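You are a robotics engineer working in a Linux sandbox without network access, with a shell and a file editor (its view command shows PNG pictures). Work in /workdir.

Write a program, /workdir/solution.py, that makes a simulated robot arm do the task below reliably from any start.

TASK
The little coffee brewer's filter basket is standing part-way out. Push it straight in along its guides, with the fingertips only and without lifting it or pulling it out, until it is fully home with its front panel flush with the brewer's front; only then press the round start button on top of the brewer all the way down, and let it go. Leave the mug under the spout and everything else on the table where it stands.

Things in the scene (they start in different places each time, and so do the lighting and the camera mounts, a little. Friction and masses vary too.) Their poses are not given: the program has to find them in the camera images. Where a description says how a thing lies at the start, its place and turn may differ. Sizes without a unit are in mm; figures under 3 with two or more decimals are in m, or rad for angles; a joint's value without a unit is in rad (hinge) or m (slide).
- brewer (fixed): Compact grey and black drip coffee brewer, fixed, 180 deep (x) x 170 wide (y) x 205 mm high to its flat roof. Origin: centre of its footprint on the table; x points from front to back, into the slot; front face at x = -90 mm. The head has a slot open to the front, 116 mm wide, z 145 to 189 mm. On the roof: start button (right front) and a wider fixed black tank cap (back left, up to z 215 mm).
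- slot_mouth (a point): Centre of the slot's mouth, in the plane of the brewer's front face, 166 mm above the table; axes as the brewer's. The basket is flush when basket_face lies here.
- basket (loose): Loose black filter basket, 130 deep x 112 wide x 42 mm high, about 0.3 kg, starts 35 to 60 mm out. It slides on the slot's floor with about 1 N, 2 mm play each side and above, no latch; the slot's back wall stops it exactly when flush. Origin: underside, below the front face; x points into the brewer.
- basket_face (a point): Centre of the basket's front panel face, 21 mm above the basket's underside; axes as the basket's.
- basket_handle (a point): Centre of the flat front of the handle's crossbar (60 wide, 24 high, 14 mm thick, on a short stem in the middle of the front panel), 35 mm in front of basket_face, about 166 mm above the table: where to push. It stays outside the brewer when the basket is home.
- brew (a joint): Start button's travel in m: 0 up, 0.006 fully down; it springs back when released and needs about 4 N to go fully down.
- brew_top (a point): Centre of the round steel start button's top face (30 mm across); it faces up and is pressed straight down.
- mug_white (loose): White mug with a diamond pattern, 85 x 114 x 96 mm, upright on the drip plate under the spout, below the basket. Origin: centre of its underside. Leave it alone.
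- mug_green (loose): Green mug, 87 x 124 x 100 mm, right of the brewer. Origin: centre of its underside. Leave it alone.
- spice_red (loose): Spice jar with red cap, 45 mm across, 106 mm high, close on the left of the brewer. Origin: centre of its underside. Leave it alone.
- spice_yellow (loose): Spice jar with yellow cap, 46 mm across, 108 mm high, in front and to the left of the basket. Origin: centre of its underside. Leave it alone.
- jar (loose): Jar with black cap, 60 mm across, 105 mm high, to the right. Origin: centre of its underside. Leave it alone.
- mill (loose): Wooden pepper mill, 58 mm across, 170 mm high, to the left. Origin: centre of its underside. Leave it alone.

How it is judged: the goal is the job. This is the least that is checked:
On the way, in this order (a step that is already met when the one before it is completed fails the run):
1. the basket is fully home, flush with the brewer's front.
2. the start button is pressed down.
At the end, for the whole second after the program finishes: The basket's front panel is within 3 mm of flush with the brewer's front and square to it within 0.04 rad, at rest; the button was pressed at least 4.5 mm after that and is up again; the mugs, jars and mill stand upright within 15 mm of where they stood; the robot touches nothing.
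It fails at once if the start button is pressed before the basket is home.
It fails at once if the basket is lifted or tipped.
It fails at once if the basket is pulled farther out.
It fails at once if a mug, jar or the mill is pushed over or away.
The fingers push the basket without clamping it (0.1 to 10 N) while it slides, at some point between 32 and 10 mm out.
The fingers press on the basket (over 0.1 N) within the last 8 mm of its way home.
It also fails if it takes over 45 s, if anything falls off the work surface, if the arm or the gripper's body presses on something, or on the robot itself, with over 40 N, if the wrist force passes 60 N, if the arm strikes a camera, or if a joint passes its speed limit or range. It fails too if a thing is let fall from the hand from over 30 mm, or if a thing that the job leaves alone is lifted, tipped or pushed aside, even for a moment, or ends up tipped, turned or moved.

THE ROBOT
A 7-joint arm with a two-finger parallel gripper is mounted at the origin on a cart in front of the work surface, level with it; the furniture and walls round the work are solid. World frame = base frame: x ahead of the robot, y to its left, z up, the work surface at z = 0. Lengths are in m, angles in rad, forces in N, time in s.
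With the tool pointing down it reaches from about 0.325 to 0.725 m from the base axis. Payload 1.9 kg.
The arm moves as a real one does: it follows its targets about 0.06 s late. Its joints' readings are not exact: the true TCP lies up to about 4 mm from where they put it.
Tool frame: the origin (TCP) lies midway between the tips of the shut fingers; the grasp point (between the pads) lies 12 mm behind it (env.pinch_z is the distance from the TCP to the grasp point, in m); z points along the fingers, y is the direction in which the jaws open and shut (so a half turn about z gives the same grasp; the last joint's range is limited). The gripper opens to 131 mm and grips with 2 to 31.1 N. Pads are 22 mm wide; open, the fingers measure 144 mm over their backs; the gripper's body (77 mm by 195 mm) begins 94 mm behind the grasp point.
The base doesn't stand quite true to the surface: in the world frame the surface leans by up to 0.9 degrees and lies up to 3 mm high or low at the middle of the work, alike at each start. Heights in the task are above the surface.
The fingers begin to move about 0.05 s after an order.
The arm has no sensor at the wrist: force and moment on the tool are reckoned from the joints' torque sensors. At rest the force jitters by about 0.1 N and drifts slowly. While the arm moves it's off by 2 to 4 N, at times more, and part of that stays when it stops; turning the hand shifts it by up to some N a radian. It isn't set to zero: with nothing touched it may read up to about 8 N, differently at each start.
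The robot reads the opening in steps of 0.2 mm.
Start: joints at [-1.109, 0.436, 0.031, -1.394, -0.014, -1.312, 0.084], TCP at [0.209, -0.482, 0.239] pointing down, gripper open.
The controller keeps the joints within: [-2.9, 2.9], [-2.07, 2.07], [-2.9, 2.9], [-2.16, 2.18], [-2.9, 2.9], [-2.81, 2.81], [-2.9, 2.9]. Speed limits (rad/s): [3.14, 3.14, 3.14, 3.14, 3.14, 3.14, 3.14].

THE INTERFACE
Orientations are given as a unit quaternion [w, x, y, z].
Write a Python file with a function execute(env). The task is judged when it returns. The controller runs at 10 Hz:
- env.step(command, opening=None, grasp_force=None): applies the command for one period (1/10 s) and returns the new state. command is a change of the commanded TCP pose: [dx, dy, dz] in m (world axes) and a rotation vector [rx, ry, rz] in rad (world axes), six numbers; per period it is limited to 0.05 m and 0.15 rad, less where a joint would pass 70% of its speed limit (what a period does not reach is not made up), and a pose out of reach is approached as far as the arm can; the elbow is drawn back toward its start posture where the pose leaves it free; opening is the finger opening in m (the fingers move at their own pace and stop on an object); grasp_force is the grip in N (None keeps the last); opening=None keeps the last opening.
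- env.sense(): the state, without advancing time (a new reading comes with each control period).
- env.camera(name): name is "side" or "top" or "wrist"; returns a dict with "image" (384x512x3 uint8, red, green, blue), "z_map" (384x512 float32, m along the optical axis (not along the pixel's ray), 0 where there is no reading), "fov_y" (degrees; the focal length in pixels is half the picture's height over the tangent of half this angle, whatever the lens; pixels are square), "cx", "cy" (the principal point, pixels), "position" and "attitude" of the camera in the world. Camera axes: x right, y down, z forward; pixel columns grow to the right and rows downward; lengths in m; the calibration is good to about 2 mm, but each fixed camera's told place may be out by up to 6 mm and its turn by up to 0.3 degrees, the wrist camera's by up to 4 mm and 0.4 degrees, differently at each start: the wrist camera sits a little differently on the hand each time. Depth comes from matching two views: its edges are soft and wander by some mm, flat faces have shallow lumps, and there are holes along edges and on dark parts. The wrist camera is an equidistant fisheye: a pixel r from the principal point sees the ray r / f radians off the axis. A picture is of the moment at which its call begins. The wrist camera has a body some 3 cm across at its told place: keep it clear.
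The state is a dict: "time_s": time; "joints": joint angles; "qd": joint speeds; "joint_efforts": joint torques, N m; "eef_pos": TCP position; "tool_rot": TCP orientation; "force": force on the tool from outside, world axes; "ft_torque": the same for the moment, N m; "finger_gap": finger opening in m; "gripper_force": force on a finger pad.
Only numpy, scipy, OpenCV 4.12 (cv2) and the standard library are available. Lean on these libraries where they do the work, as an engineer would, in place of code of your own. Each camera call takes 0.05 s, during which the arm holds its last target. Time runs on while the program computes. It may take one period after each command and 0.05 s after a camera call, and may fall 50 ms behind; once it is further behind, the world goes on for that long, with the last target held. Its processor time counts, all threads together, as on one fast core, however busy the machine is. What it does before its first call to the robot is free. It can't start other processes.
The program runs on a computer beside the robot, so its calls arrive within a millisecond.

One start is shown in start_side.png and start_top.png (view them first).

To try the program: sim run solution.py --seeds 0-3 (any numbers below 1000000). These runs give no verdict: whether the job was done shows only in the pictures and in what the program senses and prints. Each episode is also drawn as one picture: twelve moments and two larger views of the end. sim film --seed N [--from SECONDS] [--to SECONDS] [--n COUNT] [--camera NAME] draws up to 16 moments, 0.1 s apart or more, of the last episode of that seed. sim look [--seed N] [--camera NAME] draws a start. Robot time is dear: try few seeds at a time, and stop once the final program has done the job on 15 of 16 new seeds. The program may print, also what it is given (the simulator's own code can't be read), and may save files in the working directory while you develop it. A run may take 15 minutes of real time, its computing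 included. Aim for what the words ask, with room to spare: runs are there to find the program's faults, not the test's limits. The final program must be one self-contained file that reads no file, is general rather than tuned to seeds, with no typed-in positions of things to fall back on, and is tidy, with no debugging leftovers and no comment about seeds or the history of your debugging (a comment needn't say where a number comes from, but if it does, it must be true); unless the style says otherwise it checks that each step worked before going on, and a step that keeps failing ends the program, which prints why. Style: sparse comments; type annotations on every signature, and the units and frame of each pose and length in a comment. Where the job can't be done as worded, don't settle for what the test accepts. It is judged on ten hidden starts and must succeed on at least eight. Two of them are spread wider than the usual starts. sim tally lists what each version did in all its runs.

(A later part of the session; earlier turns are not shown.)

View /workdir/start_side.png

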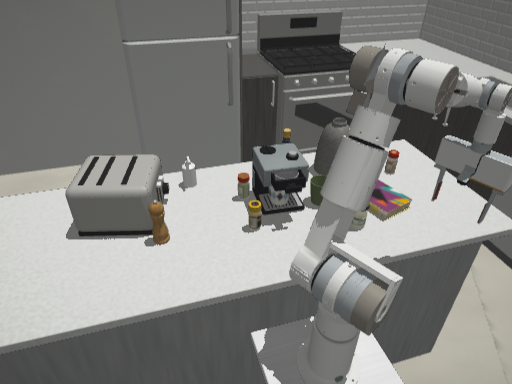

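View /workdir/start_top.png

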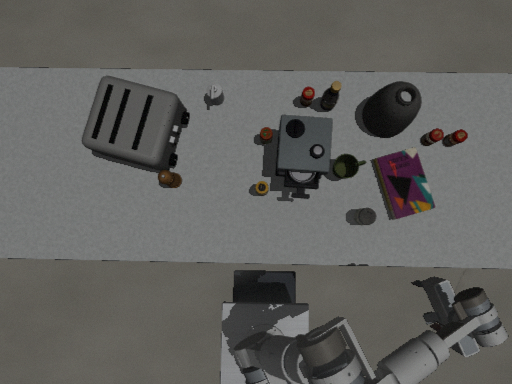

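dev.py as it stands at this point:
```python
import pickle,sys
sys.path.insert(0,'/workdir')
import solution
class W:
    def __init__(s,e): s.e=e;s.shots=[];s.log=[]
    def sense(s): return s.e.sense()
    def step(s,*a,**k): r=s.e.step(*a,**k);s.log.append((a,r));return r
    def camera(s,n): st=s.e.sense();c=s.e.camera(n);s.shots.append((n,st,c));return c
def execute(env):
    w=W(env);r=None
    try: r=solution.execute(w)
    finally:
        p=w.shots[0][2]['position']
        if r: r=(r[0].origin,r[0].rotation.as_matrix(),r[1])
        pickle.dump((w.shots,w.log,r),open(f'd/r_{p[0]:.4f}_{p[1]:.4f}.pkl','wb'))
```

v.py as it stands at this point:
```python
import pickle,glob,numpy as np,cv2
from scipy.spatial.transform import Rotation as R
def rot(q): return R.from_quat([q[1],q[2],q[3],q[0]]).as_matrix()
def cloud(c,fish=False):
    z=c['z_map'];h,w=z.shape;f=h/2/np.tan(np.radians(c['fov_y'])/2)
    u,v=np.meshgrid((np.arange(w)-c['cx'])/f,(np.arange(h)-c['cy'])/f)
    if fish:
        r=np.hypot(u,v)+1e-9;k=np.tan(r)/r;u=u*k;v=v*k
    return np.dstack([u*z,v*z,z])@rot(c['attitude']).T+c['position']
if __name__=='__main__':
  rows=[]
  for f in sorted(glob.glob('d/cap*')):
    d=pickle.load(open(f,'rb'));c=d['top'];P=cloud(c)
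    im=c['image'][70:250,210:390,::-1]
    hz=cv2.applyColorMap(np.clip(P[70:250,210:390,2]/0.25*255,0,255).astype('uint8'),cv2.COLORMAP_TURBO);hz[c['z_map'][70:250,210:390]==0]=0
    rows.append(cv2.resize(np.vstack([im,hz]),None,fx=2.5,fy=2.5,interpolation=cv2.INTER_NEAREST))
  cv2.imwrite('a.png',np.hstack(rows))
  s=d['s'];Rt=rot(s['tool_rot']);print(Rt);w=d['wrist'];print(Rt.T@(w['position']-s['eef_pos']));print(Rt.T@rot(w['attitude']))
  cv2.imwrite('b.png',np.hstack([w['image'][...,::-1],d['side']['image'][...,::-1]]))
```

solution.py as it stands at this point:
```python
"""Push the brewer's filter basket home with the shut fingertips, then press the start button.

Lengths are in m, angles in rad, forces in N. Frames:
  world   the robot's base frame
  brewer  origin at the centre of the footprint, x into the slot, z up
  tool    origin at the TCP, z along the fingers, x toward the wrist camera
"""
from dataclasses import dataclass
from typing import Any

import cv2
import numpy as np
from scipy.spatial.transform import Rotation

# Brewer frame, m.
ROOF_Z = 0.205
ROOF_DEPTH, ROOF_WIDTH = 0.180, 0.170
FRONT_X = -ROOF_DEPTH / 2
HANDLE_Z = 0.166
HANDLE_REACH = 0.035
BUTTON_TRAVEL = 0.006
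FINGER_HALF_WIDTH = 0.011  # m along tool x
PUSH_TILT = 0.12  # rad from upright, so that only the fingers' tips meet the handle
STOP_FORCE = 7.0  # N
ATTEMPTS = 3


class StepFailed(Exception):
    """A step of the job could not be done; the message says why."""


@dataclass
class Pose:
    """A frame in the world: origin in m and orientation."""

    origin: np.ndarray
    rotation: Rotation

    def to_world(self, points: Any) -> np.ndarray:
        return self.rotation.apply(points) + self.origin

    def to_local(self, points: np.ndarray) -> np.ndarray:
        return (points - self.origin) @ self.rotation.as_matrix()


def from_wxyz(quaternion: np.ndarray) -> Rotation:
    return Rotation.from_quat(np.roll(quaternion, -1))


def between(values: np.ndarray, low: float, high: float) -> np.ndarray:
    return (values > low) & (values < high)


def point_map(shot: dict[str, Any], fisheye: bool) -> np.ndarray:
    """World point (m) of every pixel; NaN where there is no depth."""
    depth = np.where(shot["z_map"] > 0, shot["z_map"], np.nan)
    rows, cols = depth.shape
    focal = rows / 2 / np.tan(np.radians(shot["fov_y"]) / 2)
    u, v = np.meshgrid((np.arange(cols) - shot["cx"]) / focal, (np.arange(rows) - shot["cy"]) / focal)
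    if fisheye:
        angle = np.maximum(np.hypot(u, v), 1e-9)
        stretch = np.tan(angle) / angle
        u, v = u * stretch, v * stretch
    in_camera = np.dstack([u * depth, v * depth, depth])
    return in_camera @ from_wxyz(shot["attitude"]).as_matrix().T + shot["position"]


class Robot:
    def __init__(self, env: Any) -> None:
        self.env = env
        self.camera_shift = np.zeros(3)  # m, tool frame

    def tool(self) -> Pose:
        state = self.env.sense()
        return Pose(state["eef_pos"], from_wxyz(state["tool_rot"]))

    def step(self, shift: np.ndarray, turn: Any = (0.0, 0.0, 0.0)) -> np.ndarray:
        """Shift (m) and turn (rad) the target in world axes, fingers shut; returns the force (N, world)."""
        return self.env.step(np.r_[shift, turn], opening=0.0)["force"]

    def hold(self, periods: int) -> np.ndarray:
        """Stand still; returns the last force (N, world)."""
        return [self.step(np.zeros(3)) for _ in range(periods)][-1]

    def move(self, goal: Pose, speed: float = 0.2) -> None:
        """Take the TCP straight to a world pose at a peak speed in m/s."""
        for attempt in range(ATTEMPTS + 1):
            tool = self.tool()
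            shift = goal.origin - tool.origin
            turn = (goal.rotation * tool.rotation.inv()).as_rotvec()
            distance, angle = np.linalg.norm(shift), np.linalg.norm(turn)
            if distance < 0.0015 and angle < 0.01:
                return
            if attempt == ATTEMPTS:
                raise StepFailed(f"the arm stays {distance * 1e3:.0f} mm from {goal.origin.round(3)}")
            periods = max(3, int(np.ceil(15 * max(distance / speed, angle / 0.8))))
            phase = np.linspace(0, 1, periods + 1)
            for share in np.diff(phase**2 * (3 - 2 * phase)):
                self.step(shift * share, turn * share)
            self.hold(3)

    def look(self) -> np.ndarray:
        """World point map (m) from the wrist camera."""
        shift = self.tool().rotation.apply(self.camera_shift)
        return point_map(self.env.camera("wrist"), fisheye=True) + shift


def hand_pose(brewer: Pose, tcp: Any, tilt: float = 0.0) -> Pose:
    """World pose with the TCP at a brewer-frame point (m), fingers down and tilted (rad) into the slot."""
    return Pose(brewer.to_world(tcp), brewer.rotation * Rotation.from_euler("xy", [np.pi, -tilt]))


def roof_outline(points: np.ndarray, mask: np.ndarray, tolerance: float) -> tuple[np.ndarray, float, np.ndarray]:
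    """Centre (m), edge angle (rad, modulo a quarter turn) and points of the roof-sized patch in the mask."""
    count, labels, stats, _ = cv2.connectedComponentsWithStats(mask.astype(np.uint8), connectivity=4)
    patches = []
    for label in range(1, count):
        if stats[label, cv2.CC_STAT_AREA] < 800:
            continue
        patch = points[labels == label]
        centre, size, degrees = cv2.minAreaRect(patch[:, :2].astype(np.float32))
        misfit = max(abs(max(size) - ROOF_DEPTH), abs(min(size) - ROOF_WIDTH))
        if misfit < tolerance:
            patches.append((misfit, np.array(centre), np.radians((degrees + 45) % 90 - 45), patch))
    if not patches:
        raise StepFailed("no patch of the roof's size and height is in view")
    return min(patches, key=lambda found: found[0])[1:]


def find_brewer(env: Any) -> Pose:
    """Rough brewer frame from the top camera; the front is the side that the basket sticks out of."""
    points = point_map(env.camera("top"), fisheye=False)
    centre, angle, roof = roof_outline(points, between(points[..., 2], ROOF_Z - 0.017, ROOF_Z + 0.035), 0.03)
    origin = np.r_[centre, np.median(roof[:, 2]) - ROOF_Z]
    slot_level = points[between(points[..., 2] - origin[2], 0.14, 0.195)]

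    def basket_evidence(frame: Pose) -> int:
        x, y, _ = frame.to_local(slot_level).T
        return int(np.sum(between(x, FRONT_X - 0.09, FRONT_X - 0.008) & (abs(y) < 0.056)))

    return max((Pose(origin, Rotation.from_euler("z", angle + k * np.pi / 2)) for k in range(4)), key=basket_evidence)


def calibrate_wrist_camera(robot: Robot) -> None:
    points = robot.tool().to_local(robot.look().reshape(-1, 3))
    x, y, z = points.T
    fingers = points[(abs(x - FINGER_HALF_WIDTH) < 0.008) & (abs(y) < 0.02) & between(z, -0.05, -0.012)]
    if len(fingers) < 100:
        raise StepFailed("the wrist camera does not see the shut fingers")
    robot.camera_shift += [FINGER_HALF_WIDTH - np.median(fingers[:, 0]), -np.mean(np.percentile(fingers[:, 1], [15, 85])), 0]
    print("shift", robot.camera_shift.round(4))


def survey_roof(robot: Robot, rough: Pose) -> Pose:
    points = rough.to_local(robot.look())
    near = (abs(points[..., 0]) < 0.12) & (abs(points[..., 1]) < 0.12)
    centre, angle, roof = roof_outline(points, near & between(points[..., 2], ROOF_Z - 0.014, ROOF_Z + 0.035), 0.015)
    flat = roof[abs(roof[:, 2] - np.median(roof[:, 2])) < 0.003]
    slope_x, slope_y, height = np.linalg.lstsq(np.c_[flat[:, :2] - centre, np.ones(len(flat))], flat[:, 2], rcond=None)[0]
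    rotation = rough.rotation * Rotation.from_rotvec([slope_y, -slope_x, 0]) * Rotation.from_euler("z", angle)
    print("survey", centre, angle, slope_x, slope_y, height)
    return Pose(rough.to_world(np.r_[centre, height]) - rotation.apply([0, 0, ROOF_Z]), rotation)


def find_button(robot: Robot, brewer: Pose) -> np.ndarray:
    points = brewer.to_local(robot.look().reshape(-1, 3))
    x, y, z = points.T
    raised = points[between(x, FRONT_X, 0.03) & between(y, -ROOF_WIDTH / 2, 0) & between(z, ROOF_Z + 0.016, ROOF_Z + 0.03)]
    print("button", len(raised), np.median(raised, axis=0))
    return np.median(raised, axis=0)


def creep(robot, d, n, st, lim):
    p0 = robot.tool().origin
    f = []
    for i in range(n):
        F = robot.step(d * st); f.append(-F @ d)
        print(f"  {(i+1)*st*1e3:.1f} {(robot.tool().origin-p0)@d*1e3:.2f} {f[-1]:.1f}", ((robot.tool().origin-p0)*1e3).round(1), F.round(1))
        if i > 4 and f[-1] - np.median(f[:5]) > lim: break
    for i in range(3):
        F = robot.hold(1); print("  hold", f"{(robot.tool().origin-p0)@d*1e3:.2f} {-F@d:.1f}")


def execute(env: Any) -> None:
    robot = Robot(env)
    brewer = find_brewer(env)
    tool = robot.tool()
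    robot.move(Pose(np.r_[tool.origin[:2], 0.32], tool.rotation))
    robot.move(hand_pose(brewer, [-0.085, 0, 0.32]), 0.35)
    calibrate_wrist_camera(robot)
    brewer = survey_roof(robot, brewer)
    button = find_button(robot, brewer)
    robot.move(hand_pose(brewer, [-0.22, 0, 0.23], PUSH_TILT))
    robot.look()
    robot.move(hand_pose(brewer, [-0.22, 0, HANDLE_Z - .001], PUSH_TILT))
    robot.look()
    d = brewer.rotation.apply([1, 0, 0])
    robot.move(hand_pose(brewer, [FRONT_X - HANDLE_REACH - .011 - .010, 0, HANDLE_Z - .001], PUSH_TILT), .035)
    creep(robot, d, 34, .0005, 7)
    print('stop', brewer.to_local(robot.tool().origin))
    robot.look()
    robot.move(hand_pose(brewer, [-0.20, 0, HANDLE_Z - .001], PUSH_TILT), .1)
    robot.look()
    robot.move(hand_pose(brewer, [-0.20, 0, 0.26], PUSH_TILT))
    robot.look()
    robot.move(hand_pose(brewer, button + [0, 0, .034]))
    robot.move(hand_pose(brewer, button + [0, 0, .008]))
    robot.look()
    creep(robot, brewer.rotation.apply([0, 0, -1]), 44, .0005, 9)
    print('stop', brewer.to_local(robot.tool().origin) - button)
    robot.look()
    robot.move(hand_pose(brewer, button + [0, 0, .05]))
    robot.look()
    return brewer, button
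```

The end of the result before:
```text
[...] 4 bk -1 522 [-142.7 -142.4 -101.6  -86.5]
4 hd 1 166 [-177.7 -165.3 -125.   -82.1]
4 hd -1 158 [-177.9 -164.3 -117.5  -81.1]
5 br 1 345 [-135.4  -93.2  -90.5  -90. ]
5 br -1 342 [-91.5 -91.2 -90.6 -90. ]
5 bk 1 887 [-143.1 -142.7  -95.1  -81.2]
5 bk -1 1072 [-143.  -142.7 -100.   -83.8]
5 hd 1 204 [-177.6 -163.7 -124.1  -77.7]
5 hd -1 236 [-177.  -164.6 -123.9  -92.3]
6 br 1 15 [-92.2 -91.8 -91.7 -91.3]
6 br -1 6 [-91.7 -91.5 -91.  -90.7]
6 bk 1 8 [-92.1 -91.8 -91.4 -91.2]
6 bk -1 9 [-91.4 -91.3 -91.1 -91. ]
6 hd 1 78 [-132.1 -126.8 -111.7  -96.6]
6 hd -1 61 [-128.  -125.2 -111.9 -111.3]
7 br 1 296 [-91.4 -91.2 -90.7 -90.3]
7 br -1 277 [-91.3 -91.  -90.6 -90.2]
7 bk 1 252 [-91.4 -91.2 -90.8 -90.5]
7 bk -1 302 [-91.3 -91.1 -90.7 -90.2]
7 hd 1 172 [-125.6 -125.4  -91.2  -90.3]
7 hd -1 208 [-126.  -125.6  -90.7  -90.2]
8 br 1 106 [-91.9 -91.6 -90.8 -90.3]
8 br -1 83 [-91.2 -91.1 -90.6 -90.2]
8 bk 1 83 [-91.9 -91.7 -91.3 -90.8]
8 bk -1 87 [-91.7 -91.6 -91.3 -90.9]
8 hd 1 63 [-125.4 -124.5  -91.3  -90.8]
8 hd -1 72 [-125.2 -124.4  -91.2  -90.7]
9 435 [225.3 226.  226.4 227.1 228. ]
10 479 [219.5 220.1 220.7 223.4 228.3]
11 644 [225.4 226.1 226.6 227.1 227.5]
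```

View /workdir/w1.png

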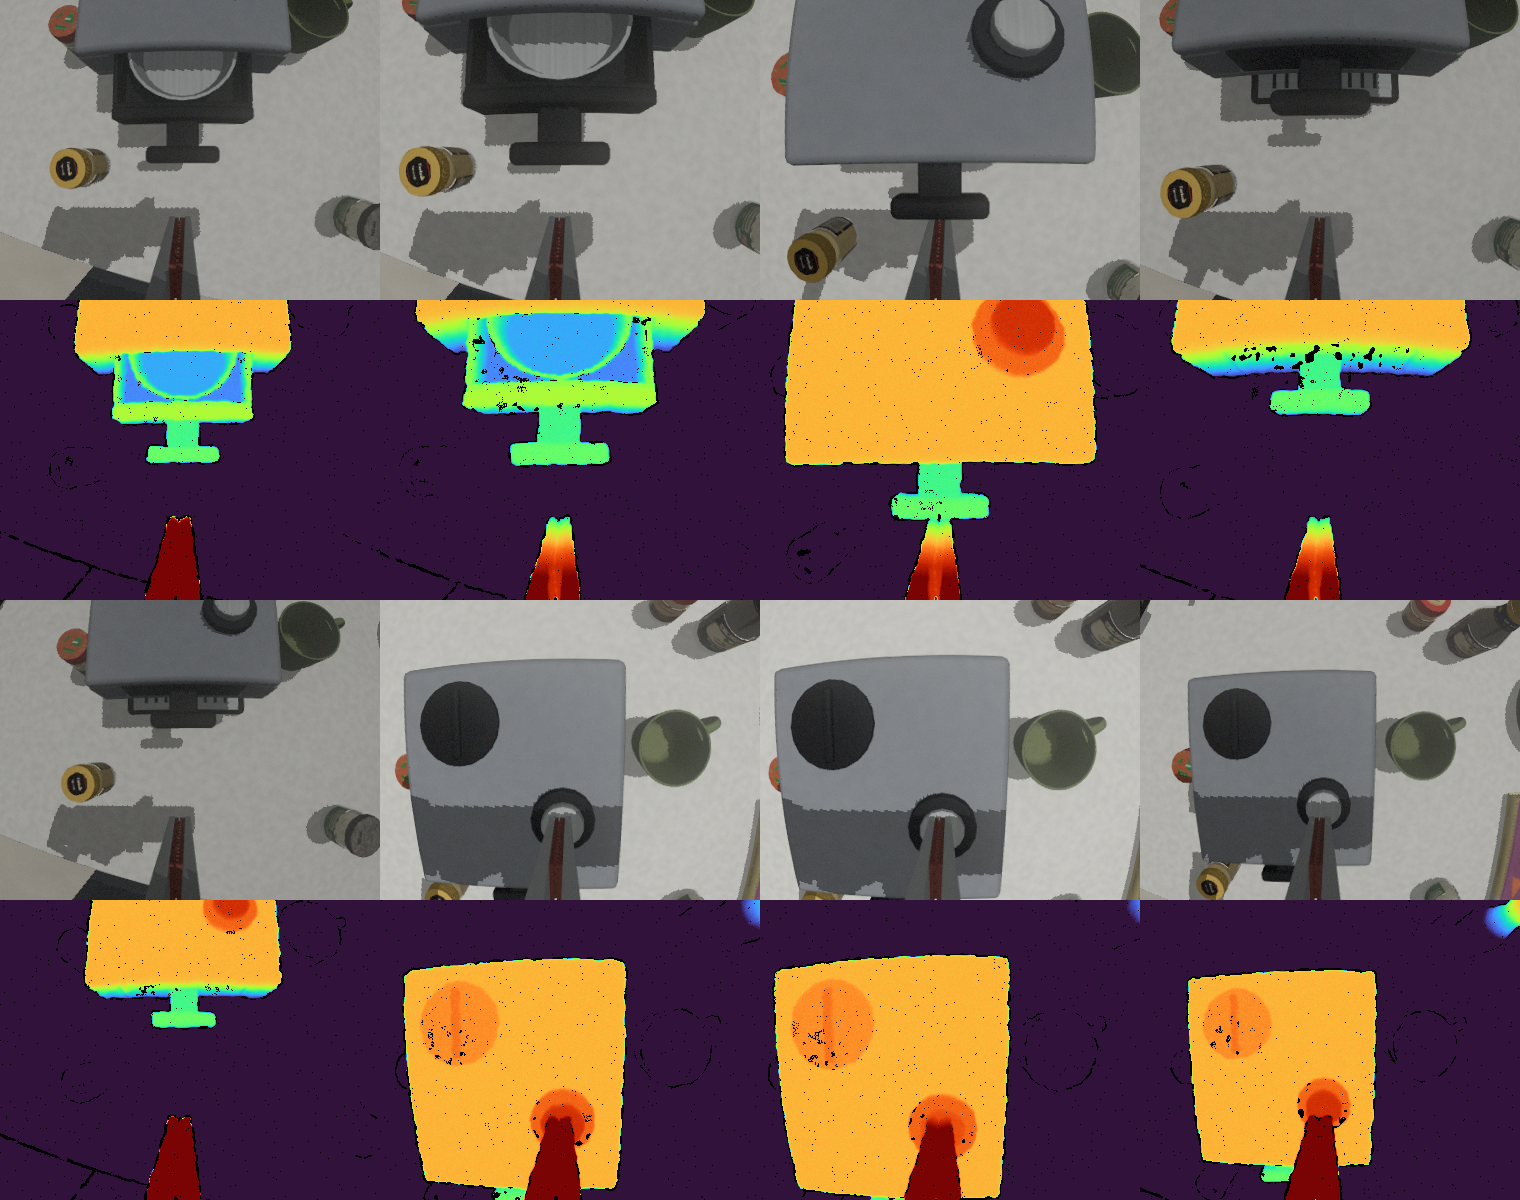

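```bash
cd /workdir; cat > solution.py <<'E'
"""Push the brewer's filter basket home with the shut fingertips, then press the start button.

Lengths are in m, angles in rad, forces in N. Frames:
  world   the robot's base frame
  brewer  origin at the centre of the footprint, x into the slot, z up
  tool    origin at the TCP, z along the fingers, x toward the wrist camera
"""
from collections.abc import Callable
from dataclasses import dataclass
from typing import Any

import cv2
import numpy as np
from numpy.typing import ArrayLike
from scipy.spatial.transform import Rotation

# The brewer's shape: m, brewer frame.
ROOF_Z = 0.205
ROOF_DEPTH, ROOF_WIDTH = 0.180, 0.170
FRONT_X = -ROOF_DEPTH / 2
HANDLE_Z = 0.166
HANDLE_REACH = 0.035
MAX_BASKET_OUT = 0.060
BUTTON_RADIUS = 0.015

FINGER_HALF_WIDTH = 0.011  # m, along tool x

# TCP places: m, brewer frame.
SURVEY_TCP = (FRONT_X - 0.015, 0.0, ROOF_Z + 0.105)
HOME_TCP_X = FRONT_X - HANDLE_REACH - FINGER_HALF_WIDTH
STANDOFF_X = HOME_TCP_X - MAX_BASKET_OUT - 0.022
PUSH_Z = HANDLE_Z - 0.001
CLEAR_Z = ROOF_Z + 0.055

# Lean of the fingers from upright toward brewer +x: rad.
SURVEY_TILT = 0.25  # points the wrist camera straight down
PUSH_TILT = 0.12  # only the very tips meet the handle

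SLIDE_STRIDE, CREEP_STRIDE = 0.002, 0.0005  # m per period
STALL_FORCE, FORCE_LIMIT = 2.5, 12.0  # N
FLUSH_TOLERANCE = 0.002  # m, brewer x
SQUARE_TOLERANCE = 0.025  # rad, about brewer z
PRESSED_TRAVEL, RELEASED_TRAVEL = 0.005, 0.0015  # m, down from the button's rest
ATTEMPTS = 3


class StepFailed(Exception):
    """A step of the job did not work; the message says why."""


@dataclass
class Pose:
    """A frame's origin (m) and orientation in the world."""

    origin: np.ndarray
    rotation: Rotation

    def to_world(self, points: ArrayLike) -> np.ndarray:
        return self.rotation.apply(points) + self.origin

    def to_local(self, points: np.ndarray) -> np.ndarray:
        return (points - self.origin) @ self.rotation.as_matrix()


def from_wxyz(quaternion: np.ndarray) -> Rotation:
    return Rotation.from_quat(np.roll(quaternion, -1))


def between(values: np.ndarray, low: float, high: float) -> np.ndarray:
    return (values > low) & (values < high)


def require_seen(samples: np.ndarray, least: int, what: str) -> np.ndarray:
    if len(samples) < least:
        raise StepFailed(f"the wrist camera does not see {what}")
    return samples


def point_map(shot: dict[str, Any], fisheye: bool) -> np.ndarray:
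    """World point (m) of every pixel; NaN where there is no depth."""
    depth = np.where(shot["z_map"] > 0, shot["z_map"], np.nan)
    rows, cols = depth.shape
    focal = rows / 2 / np.tan(np.radians(shot["fov_y"]) / 2)
    u, v = np.meshgrid((np.arange(cols) - shot["cx"]) / focal, (np.arange(rows) - shot["cy"]) / focal)
    if fisheye:
        angle = np.maximum(np.hypot(u, v), 1e-9)
        stretch = np.tan(angle) / angle
        u, v = u * stretch, v * stretch
    in_camera = np.dstack([u * depth, v * depth, depth])
    return in_camera @ from_wxyz(shot["attitude"]).as_matrix().T + shot["position"]


class Robot:
    """The arm, with its fingers kept shut, and its wrist camera."""

    def __init__(self, env: Any) -> None:
        self.env = env
        self.camera_shift = np.zeros(3)  # m, tool frame

    def tool(self) -> Pose:
        state = self.env.sense()
        return Pose(state["eef_pos"], from_wxyz(state["tool_rot"]))

    def look(self, frame: Pose) -> np.ndarray:
        """The wrist camera's point map: m, in the given frame."""
        shift = self.tool().rotation.apply(self.camera_shift)
        return frame.to_local(point_map(self.env.camera("wrist"), fisheye=True) + shift)

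    def step(self, shift: ArrayLike, turn: ArrayLike = (0.0, 0.0, 0.0)) -> dict[str, Any]:
        """Shift (m) and turn (rad) the TCP's target, in world axes, for one period."""
        return self.env.step(np.r_[shift, turn], opening=0.0)

    def hold(self, periods: int) -> None:
        for _ in range(periods):
            self.step(np.zeros(3))

    def move(self, goal: Pose, speed: float = 0.2) -> None:
        """Take the TCP straight to a world pose at a peak speed in m/s."""
        for attempt in range(ATTEMPTS + 1):
            tool = self.tool()
            shift = goal.origin - tool.origin
            turn = (goal.rotation * tool.rotation.inv()).as_rotvec()
            distance, angle = np.linalg.norm(shift), np.linalg.norm(turn)
            if distance < 0.0015 and angle < 0.01:
                return
            if attempt == ATTEMPTS:
                raise StepFailed(f"the arm stays {distance * 1e3:.0f} mm and {angle:.2f} rad from its goal")
            periods = max(3, int(np.ceil(15 * max(distance / speed, angle / 0.8))))
            phase = np.linspace(0, 1, periods + 1)
            for share in np.diff(phase**2 * (3 - 2 * phase)):
                self.step(shift * share, turn * share)
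            self.hold(3)

    def advance(self, direction: np.ndarray, distance: float, stride: float) -> bool:
        """Go up to distance (m) along a world direction, stride m per period; True if a hard stop is met.

        The force reading is offset and drifts, so a stop is a stalled TCP together with a rising force.
        """
        window = max(2, round(0.002 / stride))
        state = self.env.sense()
        places, loads = [state["eef_pos"] @ direction], [-state["force"] @ direction]
        for _ in range(round(distance / stride)):
            state = self.step(direction * stride)
            places.append(state["eef_pos"] @ direction)
            loads.append(-state["force"] @ direction)
            if loads[-1] - loads[0] > FORCE_LIMIT:
                return True
            if len(places) > window:
                stalled = places[-1] - places[-1 - window] < 0.3 * window * stride
                if stalled and loads[-1] - loads[-1 - window] > STALL_FORCE:
                    return True
        return False


def hand_pose(brewer: Pose, tcp: ArrayLike, tilt: float = 0.0) -> Pose:
    """World pose for a TCP place (m, brewer frame), fingers down and leaning by tilt (rad)."""
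    return Pose(brewer.to_world(tcp), brewer.rotation * Rotation.from_euler("xy", [np.pi, -tilt]))


def large_patches(mask: np.ndarray) -> list[np.ndarray]:
    count, labels, stats, _ = cv2.connectedComponentsWithStats(mask.astype(np.uint8), connectivity=4)
    return [labels == label for label in range(1, count) if stats[label, cv2.CC_STAT_AREA] > 800]


def find_roof(points: np.ndarray, tolerance: float) -> tuple[np.ndarray, float, np.ndarray]:
    """Centre (m), yaw (rad) and points (m) of the level patch within tolerance (m) of the roof's size.

    All are in the point map's frame. The brewer's front is the side that faces most nearly along its -x.
    """
    height = points[..., 2]
    found = []
    for blob in large_patches(between(height, ROOF_Z - 0.025, ROOF_Z + 0.035)):
        for level in large_patches(blob & (abs(height - np.median(height[blob])) < 0.008)):
            patch = points[level]
            centre, size, degrees = cv2.minAreaRect(patch[:, :2].astype(np.float32))
            misfit = max(abs(max(size) - ROOF_DEPTH), abs(min(size) - ROOF_WIDTH))
            if misfit < tolerance:
                found.append((misfit, np.array(centre), np.radians((degrees + 45) % 90 - 45), patch))
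    if not found:
        raise StepFailed("nothing of the size and height of the brewer's roof is in view")
    return min(found, key=lambda candidate: candidate[0])[1:]


def locate_brewer(env: Any) -> Pose:
    """Rough brewer frame in the world, from the top camera."""
    centre, yaw, roof = find_roof(point_map(env.camera("top"), fisheye=False), 0.03)
    return Pose(np.r_[centre, np.median(roof[:, 2]) - ROOF_Z], Rotation.from_euler("z", yaw))


def calibrate_wrist_camera(robot: Robot) -> None:
    """Cancel the mount's offset across the fingers (m, tool x and y) from where they appear."""
    points = robot.look(robot.tool()).reshape(-1, 3)
    x, y, z = points.T
    flank = (abs(x - FINGER_HALF_WIDTH) < 0.008) & (abs(y) < 0.02) & between(z, -0.05, -0.012)
    fingers = require_seen(points[flank], 100, "the shut fingers")
    middle = np.mean(np.percentile(fingers[:, 1], [15, 85]))
    robot.camera_shift += [FINGER_HALF_WIDTH - np.median(fingers[:, 0]), -middle, 0.0]


def refine_brewer(robot: Robot, rough: Pose) -> Pose:
    """Brewer frame in the world, its lean included, from the wrist camera's view of the roof."""
    centre, yaw, roof = find_roof(robot.look(rough), 0.015)
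    flat = roof[abs(roof[:, 2] - np.median(roof[:, 2])) < 0.003]
    design = np.c_[flat[:, :2] - centre, np.ones(len(flat))]
    slope_x, slope_y, height = np.linalg.lstsq(design, flat[:, 2], rcond=None)[0]
    rotation = rough.rotation * Rotation.from_rotvec([slope_y, -slope_x, 0.0]) * Rotation.from_euler("z", yaw)
    return Pose(rough.to_world(np.r_[centre, height]) - rotation.apply([0.0, 0.0, ROOF_Z]), rotation)


def locate_button(robot: Robot, brewer: Pose) -> np.ndarray:
    """Centre of the button's top (m, brewer frame): the highest thing on the roof's right front."""
    points = robot.look(brewer).reshape(-1, 3)
    x, y, z = points.T
    raised = between(x, FRONT_X, 0.03) & between(y, -ROOF_WIDTH / 2, 0.0) & between(z, ROOF_Z + 0.016, ROOF_Z + 0.03)
    return np.median(require_seen(points[raised], 150, "the start button"), axis=0)


def measure_basket(robot: Robot, brewer: Pose) -> tuple[float, float]:
    """How far the basket's panel stands out of the brewer's front (m, brewer -x) and its skew (rad)."""
    x, y, z = np.vstack([robot.look(brewer).reshape(-1, 3) for _ in range(2)]).T
    level = between(z, HANDLE_Z - 0.010, HANDLE_Z + 0.015)
    inner, outer = 0.034, 0.052  # m, brewer y: the panel on either side of the handle
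    gaps = []
    for side in (1, -1):
        cheek = level & between(side * y, 0.062, 0.080) & (abs(x - FRONT_X) < 0.008)
        panel = level & between(side * y, inner, outer) & between(x, FRONT_X - 0.09, FRONT_X + 0.008)
        cheek_x = np.percentile(require_seen(x[cheek], 20, "the brewer's front"), 20)
        panel_x = np.percentile(require_seen(x[panel], 20, "the basket's panel"), 20)
        gaps.append(cheek_x - panel_x)
    return float(np.mean(gaps)), float((gaps[0] - gaps[1]) / (inner + outer))


def measure_button(robot: Robot, brewer: Pose, button: np.ndarray) -> float:
    """Height (m, brewer z) of the part of the button's top that shows beside the fingers."""
    x, y, z = robot.look(brewer).reshape(-1, 3).T
    top = (np.hypot(x - button[0], y - button[1]) < BUTTON_RADIUS - 0.003) & between(z, ROOF_Z, button[2] + 0.004)
    return float(np.percentile(require_seen(z[top], 30, "the button's top"), 30))


def push_basket(robot: Robot, brewer: Pose) -> None:
    standoff = hand_pose(brewer, [STANDOFF_X, 0.0, PUSH_Z], PUSH_TILT)
    inward = brewer.rotation.apply([1.0, 0.0, 0.0])
    creep_zone = 0.008  # m, either side of where the basket should stop
    robot.move(standoff, 0.15)
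    stopped = (robot.advance(inward, HOME_TCP_X - STANDOFF_X - creep_zone, SLIDE_STRIDE)
               or robot.advance(inward, 2 * creep_zone, CREEP_STRIDE))
    robot.hold(2)
    short = HOME_TCP_X - brewer.to_local(robot.tool().origin)[0]
    robot.move(standoff, 0.1)
    gap, skew = measure_basket(robot, brewer)
    report = f"{gap * 1e3:.1f} mm out, {skew:.3f} rad askew"
    if abs(gap) > FLUSH_TOLERANCE or abs(skew) > SQUARE_TOLERANCE:
        raise StepFailed(f"the basket is not flush: {report}")
    if not stopped:
        raise StepFailed("the basket did not meet the back of the slot")
    print(f"Basket home: {report}; the fingers stopped {short * 1e3:.1f} mm before the expected place.")


def press_button(robot: Robot, brewer: Pose, button: np.ndarray) -> None:
    hover = 0.008  # m above the button's top
    robot.move(hand_pose(brewer, button + [0.0, 0.0, hover]), 0.1)
    rest = measure_button(robot, brewer, button)
    try:
        stopped = robot.advance(brewer.rotation.apply([0.0, 0.0, -1.0]), hover + 0.016, CREEP_STRIDE)
        robot.hold(2)
        travel = rest - measure_button(robot, brewer, button)
    finally:
        robot.move(hand_pose(brewer, [button[0], button[1], CLEAR_Z]), 0.1)
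    if not stopped or travel < PRESSED_TRAVEL:
        raise StepFailed(f"the button went down {travel * 1e3:.1f} mm; end stop felt: {stopped}")
    remaining = rest - measure_button(robot, brewer, button)
    if remaining > RELEASED_TRAVEL:
        raise StepFailed(f"the button stays {remaining * 1e3:.1f} mm down")
    print(f"Button pressed {travel * 1e3:.1f} mm to its stop and up again ({remaining * 1e3:.1f} mm from rest).")


def retry(step: Callable[..., Any], *args: Any) -> Any:
    for _ in range(ATTEMPTS - 1):
        try:
            return step(*args)
        except StepFailed as failure:
            print(f"Trying {step.__name__} again: {failure}.")
    return step(*args)


def run_job(env: Any) -> None:
    robot = Robot(env)
    rough = retry(locate_brewer, env)
    survey, start = hand_pose(rough, SURVEY_TCP, SURVEY_TILT), robot.tool()
    robot.move(Pose(np.r_[start.origin[:2], survey.origin[2]], start.rotation))
    robot.move(survey, 0.35)
    retry(calibrate_wrist_camera, robot)
    brewer = retry(refine_brewer, robot, rough)
    button = retry(locate_button, robot, brewer)

    above_standoff = hand_pose(brewer, [STANDOFF_X, 0.0, CLEAR_Z], PUSH_TILT)
    robot.move(above_standoff)
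    retry(push_basket, robot, brewer)
    robot.move(above_standoff)

    robot.move(hand_pose(brewer, [button[0], button[1], CLEAR_Z]))
    retry(press_button, robot, brewer, button)


def execute(env: Any) -> None:
    try:
        run_job(env)
    except StepFailed as failure:
        print(f"Stopped: {failure}.")
E
cat > t.py <<'E'
import glob,pickle,numpy as np,solution as S
for f in sorted(glob.glob('d/cap*')+glob.glob('d/w_*')):
    c=pickle.load(open(f,'rb'))['top']
    ce,y,p=S.find_roof(S.point_map(c,False),.03);print(ce,y,np.median(p[:,2]),S.cv2.minAreaRect(p[:,:2].astype('f4'))[1])
E
python t.py; rm d/r_*; sim run dev.py --seeds 3-6
```

```text
[ 0.63507736 -0.04833426] -0.24110888981616033 0.20748444629371432 (0.16110527515411377, 0.17818886041641235)
[ 0.65557516 -0.02246848] 0.2459501671380313 0.19518109682052698 (0.17696689069271088, 0.16449083387851715)
[0.67595428 0.0361706 ] -0.3206463263002488 0.2051622262341819 (0.16133897006511688, 0.17513512074947357)
[ 0.67136216 -0.11825413] 0.07050902910547567 0.20350294659340928 (0.17330387234687805, 0.16607840359210968)
[ 0.65511513 -0.02160572] 0.26306908313835836 0.19521459373530492 (0.1746479868888855, 0.16744321584701538)
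[0.67577142 0.03579637] -0.2905190501526184 0.2053038370561262 (0.1609090119600296, 0.17811119556427002)
seed 3: ran (26.64 s, 0.99 s of it while the program computed)
  peaks (forces smoothed over 0.04 s; joint_speed as a share of its limit): {'wrist_N': 10.67, 'joint_speed': 0.29}
  printed:
    Basket home: 0.2 mm out, 0.003 rad askew; the fingers stopped -0.2 mm before the expected place.
    Button pressed 5.6 mm to its stop and up again (0.0 mm from rest).
seed 4: ran (25.05 s, 0.6 s of it while the program computed)
  peaks (forces smoothed over 0.04 s; joint_speed as a share of its limit): {'wrist_N': 10.28, 'joint_speed': 0.29}
  printed:
    Basket home: 0.1 mm out, 0.003 rad askew; the fingers stopped 0.7 mm before the expected place.
    Button pressed 5.7 mm to its stop and up again (0.2 mm from rest).
seed 5: ran (25.67 s, 0.72 s of it while the program computed)
  peaks (forces smoothed over 0.04 s; joint_speed as a share of its limit): {'wrist_N': 11.0, 'joint_speed': 0.23}
  printed:
    Basket home: -0.1 mm out, -0.007 rad askew; the fingers stopped 1.9 mm before the expected place.
    Button pressed 5.8 mm to its stop and up again (0.1 mm from rest).
seed 6: ran (27.04 s, 0.79 s of it while the program computed)
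  peaks (forces smoothed over 0.04 s; joint_speed as a share of its limit): {'wrist_N': 10.38, 'joint_speed': 0.27}
  printed:
    Basket home: -0.1 mm out, -0.008 rad askew; the fingers stopped -0.3 mm before the expected place.
    Button pressed 5.7 mm to its stop and up again (0.1 mm from rest).
seed 3 drawn, picture: /workdir/pics/film_12_3.png
seed 4 drawn, picture: /workdir/pics/film_12_4.png
seed 5 drawn, picture: /workdir/pics/film_12_5.png
seed 6 drawn, picture: /workdir/pics/film_12_6.png
4 run
```

View /workdir/pics/film_12_5.png

```bash
cd /workdir; cat > v5.py <<'E'
from v import *
import solution as S
np.set_printoptions(precision=1,suppress=True,linewidth=170)
class Fake:
    def __init__(s,shots): s.it=iter(shots)
    def camera(s,n): return next(s.it)[2]
    def sense(s): return s.st
ims=[]
for k,f in enumerate(sorted(glob.glob('d/r_*'))):
    shots,log,_=pickle.load(open(f,'rb'));print(f,len(shots))
    e=Fake(shots);r=S.Robot(e);rough=S.locate_brewer(e);e.st=shots[1][1];S.calibrate_wrist_camera(r)
    c,y,p=S.find_roof(rough.to_local(S.point_map(shots[2][2],True)),.015);print('size',np.array(cv2.minAreaRect(p[:,:2].astype('f4'))[1])*1e3,c*1e3,round(y,3))
    b=S.refine_brewer(r,rough);bt=S.locate_button(r,b);print(b.origin*1e3,b.rotation.as_euler('xyz',True),bt*1e3,r.camera_shift*1e3)
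    L=b.to_local(S.point_map(shots[4][2],True)).reshape(-1,3);x,y,z=L.T
    print('n panel',[int(((sg*y>.034)&(sg*y<.052)&(z>.156)&(z<.181)&(x>-.18)&(x<-.082)).sum()) for sg in(1,-1)])
    T=np.array([np.r_[b.to_local(s['eef_pos'])*1e3,b.rotation.inv().apply(s['force']),s['time_s']] for a,s in log])
    m=(T[:,2]<170)&(T[:,0]>-200);q=T[m];i=q[:,0].argmax();print('z range',q[:i,2].min(),q[:i,2].max(),'y',q[:i,1].min(),q[:i,1].max(),'t',q[0,-1],q[i,-1]);print('Fx',q[:i+3,3]);print('Fz',q[:i+3,5])
    print('joints',np.array([s['joints'] for a,s in log]).min(0),np.array([s['joints'] for a,s in log]).max(0))
    ims.append(np.vstack([shots[j][2]['image'][...,::-1] for j in (2,4,7)]))
cv2.imwrite('a.png',np.hstack(ims))
E
python v5.py
```

View /workdir/a.png

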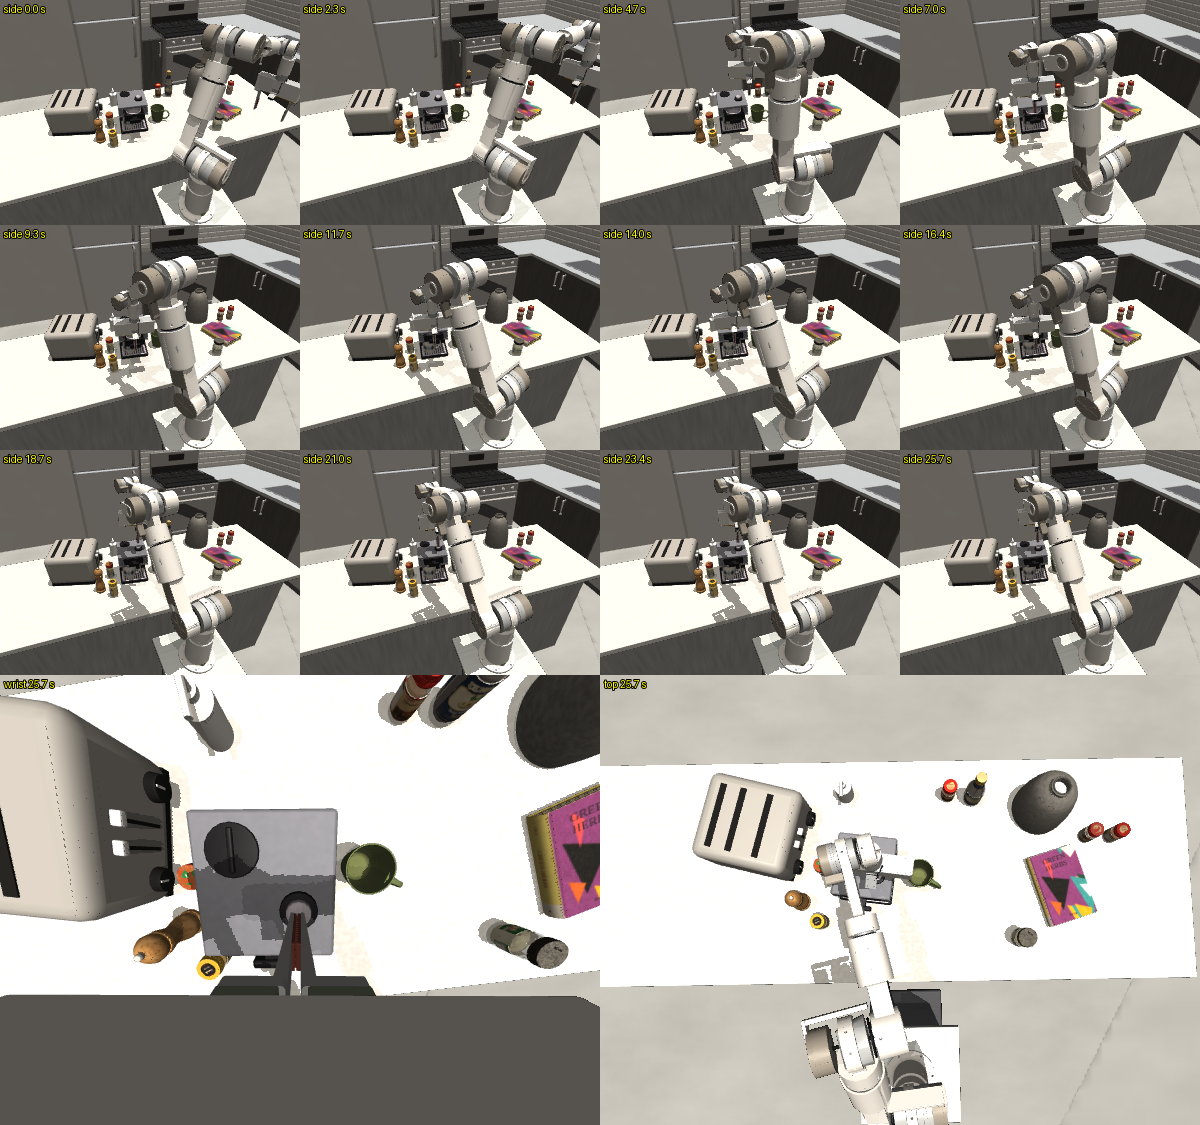

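```text
d/r_0.4457_0.0087.pkl 9
size [180.9 169.6] [6.3 1.6] 0.02
[649.  127.   -3.5] [ 0.7  0.1 -7.8] [-26.2 -39.8 226.8] [-3.2 -1.   0. ]
n panel [383, 330]
z range 164.66186989290964 164.88072931691275 y -0.5115841668535059 0.5358050706996652 t 9.325 13.725
Fx [-2.3 -2.4 -3.5 -3.1 -3.  -3.  -2.7 -2.5 -2.3 -2.2 -1.8 -2.2 -2.4 -2.3 -1.9 -2.3 -2.6 -2.4 -2.2 -1.8 -1.6 -1.9 -2.1 -2.1 -2.5 -3.2 -2.9 -2.9 -2.5 -2.7 -2.9 -2.8 -2.9
 -3.1 -3.  -3.3 -3.1 -3.2 -3.3 -3.7 -4.3 -5.5 -6.8 -8.1 -8.5 -8.4 -8. ]
Fz [ 0.2  0.2  1.   0.9  0.6  0.5  0.3 -0.1 -0.7 -0.8 -1.  -1.1 -1.4 -1.5 -1.3 -0.7 -0.7 -0.8 -1.4 -1.3 -1.5 -1.7 -1.9 -1.6 -1.3 -1.5 -1.8 -1.4 -1.6 -1.6 -1.8 -1.9 -1.9
 -1.6 -1.6 -1.5 -1.5 -1.6 -1.8 -1.3 -0.8 -0.1  0.8  2.   2.2  2.1  2.5]
joints [-1.1 -0.  -0.1 -1.9 -0.3 -1.5  0.1] [ 0.5  0.7  0.4 -1.   0.  -0.9  0.7]
d/r_0.4535_-0.0100.pkl 9
size [179.9 170.1] [1.5 7.2] 0.001
[680.8  75.8   0.1] [ 0.9  0.2 -4.4] [-25.8 -40.7 226.7] [-0.  -1.3  0. ]
n panel [327, 373]
z range 164.71877306424722 164.8582462540022 y -0.4903685904442967 0.6355547610785898 t 9.2917 14.2917
Fx [ -6.   -5.8  -5.7  -5.3  -5.6  -5.6  -5.8  -5.9  -6.2  -6.1  -6.1  -6.5  -6.3  -6.6  -7.2  -8.4  -8.3  -8.5  -8.5  -8.   -7.6  -8.   -7.6  -7.4  -7.3  -7.1  -7.6  -7.6
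  -7.6  -7.7  -7.7  -7.9  -7.7  -7.4  -7.5  -7.4  -7.3  -7.3  -7.2  -7.2  -7.   -7.   -6.9  -7.   -7.6  -8.4  -9.4 -10.8 -11.6 -11.7 -10.9  -6.7  -4.9]
Fz [ 0.3 -0.1 -0.2  0.2  0.3  0.1 -0.1 -0.2  0.1  0.6  0.3  0.4  0.5  0.7  1.2  1.4  1.2  0.9  0.8  0.8  1.1  1.   0.9  0.6  0.7  0.6  0.3  0.2  0.5  0.2  0.3  0.7  0.7
  0.8  0.4  0.4  0.2  0.1 -0.2 -0.3 -0.2 -0.3 -0.5 -0.2  0.   0.8  1.6  2.5  3.1  3.   3.4  0.3  0.7]
joints [-1.1  0.1 -0.1 -1.8 -0.2 -1.6  0.1] [ 0.3  0.8  0.4 -0.8  0.  -0.9  0.4]
d/r_0.4706_0.0024.pkl 9
size [169.1 181.2] [5.4 7.6] -0.003
[ 674.  -107.5   -2.7] [0.9 0.1 3.1] [-26.7 -39.9 226.6] [-0.7 -0.2  0. ]
n panel [319, 375]
z range 164.67541691861194 164.8032431174409 y -0.4071761488836251 0.31642785826094494 t 8.8917 13.8917
Fx [-1.9 -1.7 -1.9 -3.1 -3.6 -3.8 -3.6 -3.6 -3.4 -3.2 -3.2 -3.2 -3.1 -3.  -2.9 -3.3 -3.9 -3.7 -3.4 -3.3 -3.3 -3.2 -3.  -3.  -3.3 -3.2 -3.5 -3.6 -3.3 -3.6 -3.4 -3.2 -3.3
 -3.2 -3.1 -3.2 -3.2 -3.1 -3.3 -3.4 -3.5 -3.4 -3.4 -3.4 -3.9 -4.4 -5.3 -6.4 -7.2 -7.7 -7.8 -4.  -1. ]
Fz [-0.9 -0.9 -0.9  0.2  0.2 -0.3  0.1  0.1  0.1  0.1  0.2  0.5  0.3  0.4  0.3 -0.3  0.1 -0.1 -0.5 -0.4 -0.3 -0.3 -0.4 -0.3 -0.8 -0.7 -1.4 -1.2 -1.1 -1.1 -1.6 -1.6 -1.6
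 -1.6 -1.7 -1.6 -1.8 -2.  -1.9 -1.7 -1.9 -2.1 -2.1 -2.1 -2.  -1.7 -0.8 -0.2  0.6  0.8  1.7 -1.1 -1.7]
joints [-1.1  0.2 -0.  -1.8 -0.1 -1.7 -0.3] [-0.2  0.8  0.3 -0.7  0.1 -0.9  0.1]
d/r_0.4713_0.0090.pkl 9
size [179.7 170. ] [10.1  6. ] 0.017
[693.7 -72.5  -6.9] [  0.7   0.3 -14.1] [-25.7 -40.4 226.7] [-1.4 -0.1  0. ]
n panel [354, 378]
z range 164.64471312870748 164.8222161916177 y -0.39613439723749255 0.5572157920859614 t 8.5 13.3
Fx [ 0.8  1.1  1.3  1.1  1.2  1.1  1.1  0.7  0.5 -0.8 -0.7 -0.7 -0.2  0.1 -0.2 -0.1 -0.3 -0.6 -0.9 -1.1 -1.2 -1.4 -1.3 -1.5 -2.  -1.7 -1.7 -1.7 -2.  -2.2 -2.  -2.1 -1.9
 -1.7 -1.6 -1.5 -1.4 -1.3 -1.2 -1.3 -1.3 -1.4 -1.7 -2.4 -3.5 -4.9 -5.9 -5.9 -5.6 -1.6  0.6]
Fz [-1.7 -1.8 -1.7 -1.6 -1.2 -1.5 -1.1 -0.8 -0.9  0.4  0.1  0.3  0.  -0.2 -0.2 -0.5 -0.7 -0.4 -0.3 -0.3  0.1 -0.2 -0.6 -0.9 -0.6 -0.8 -0.7 -0.6 -0.4 -0.4 -0.6 -0.7 -0.9
 -0.7 -0.8 -0.9 -1.  -1.1 -1.1 -0.8 -1.  -1.1 -0.5 -0.1  0.7  1.8  2.3  2.5  3.2  0.  -0.2]
joints [-1.1  0.2 -0.1 -1.8 -0.2 -1.6  0.1] [ 0.1  0.8  0.3 -0.7  0.  -0.9  0.4]
```

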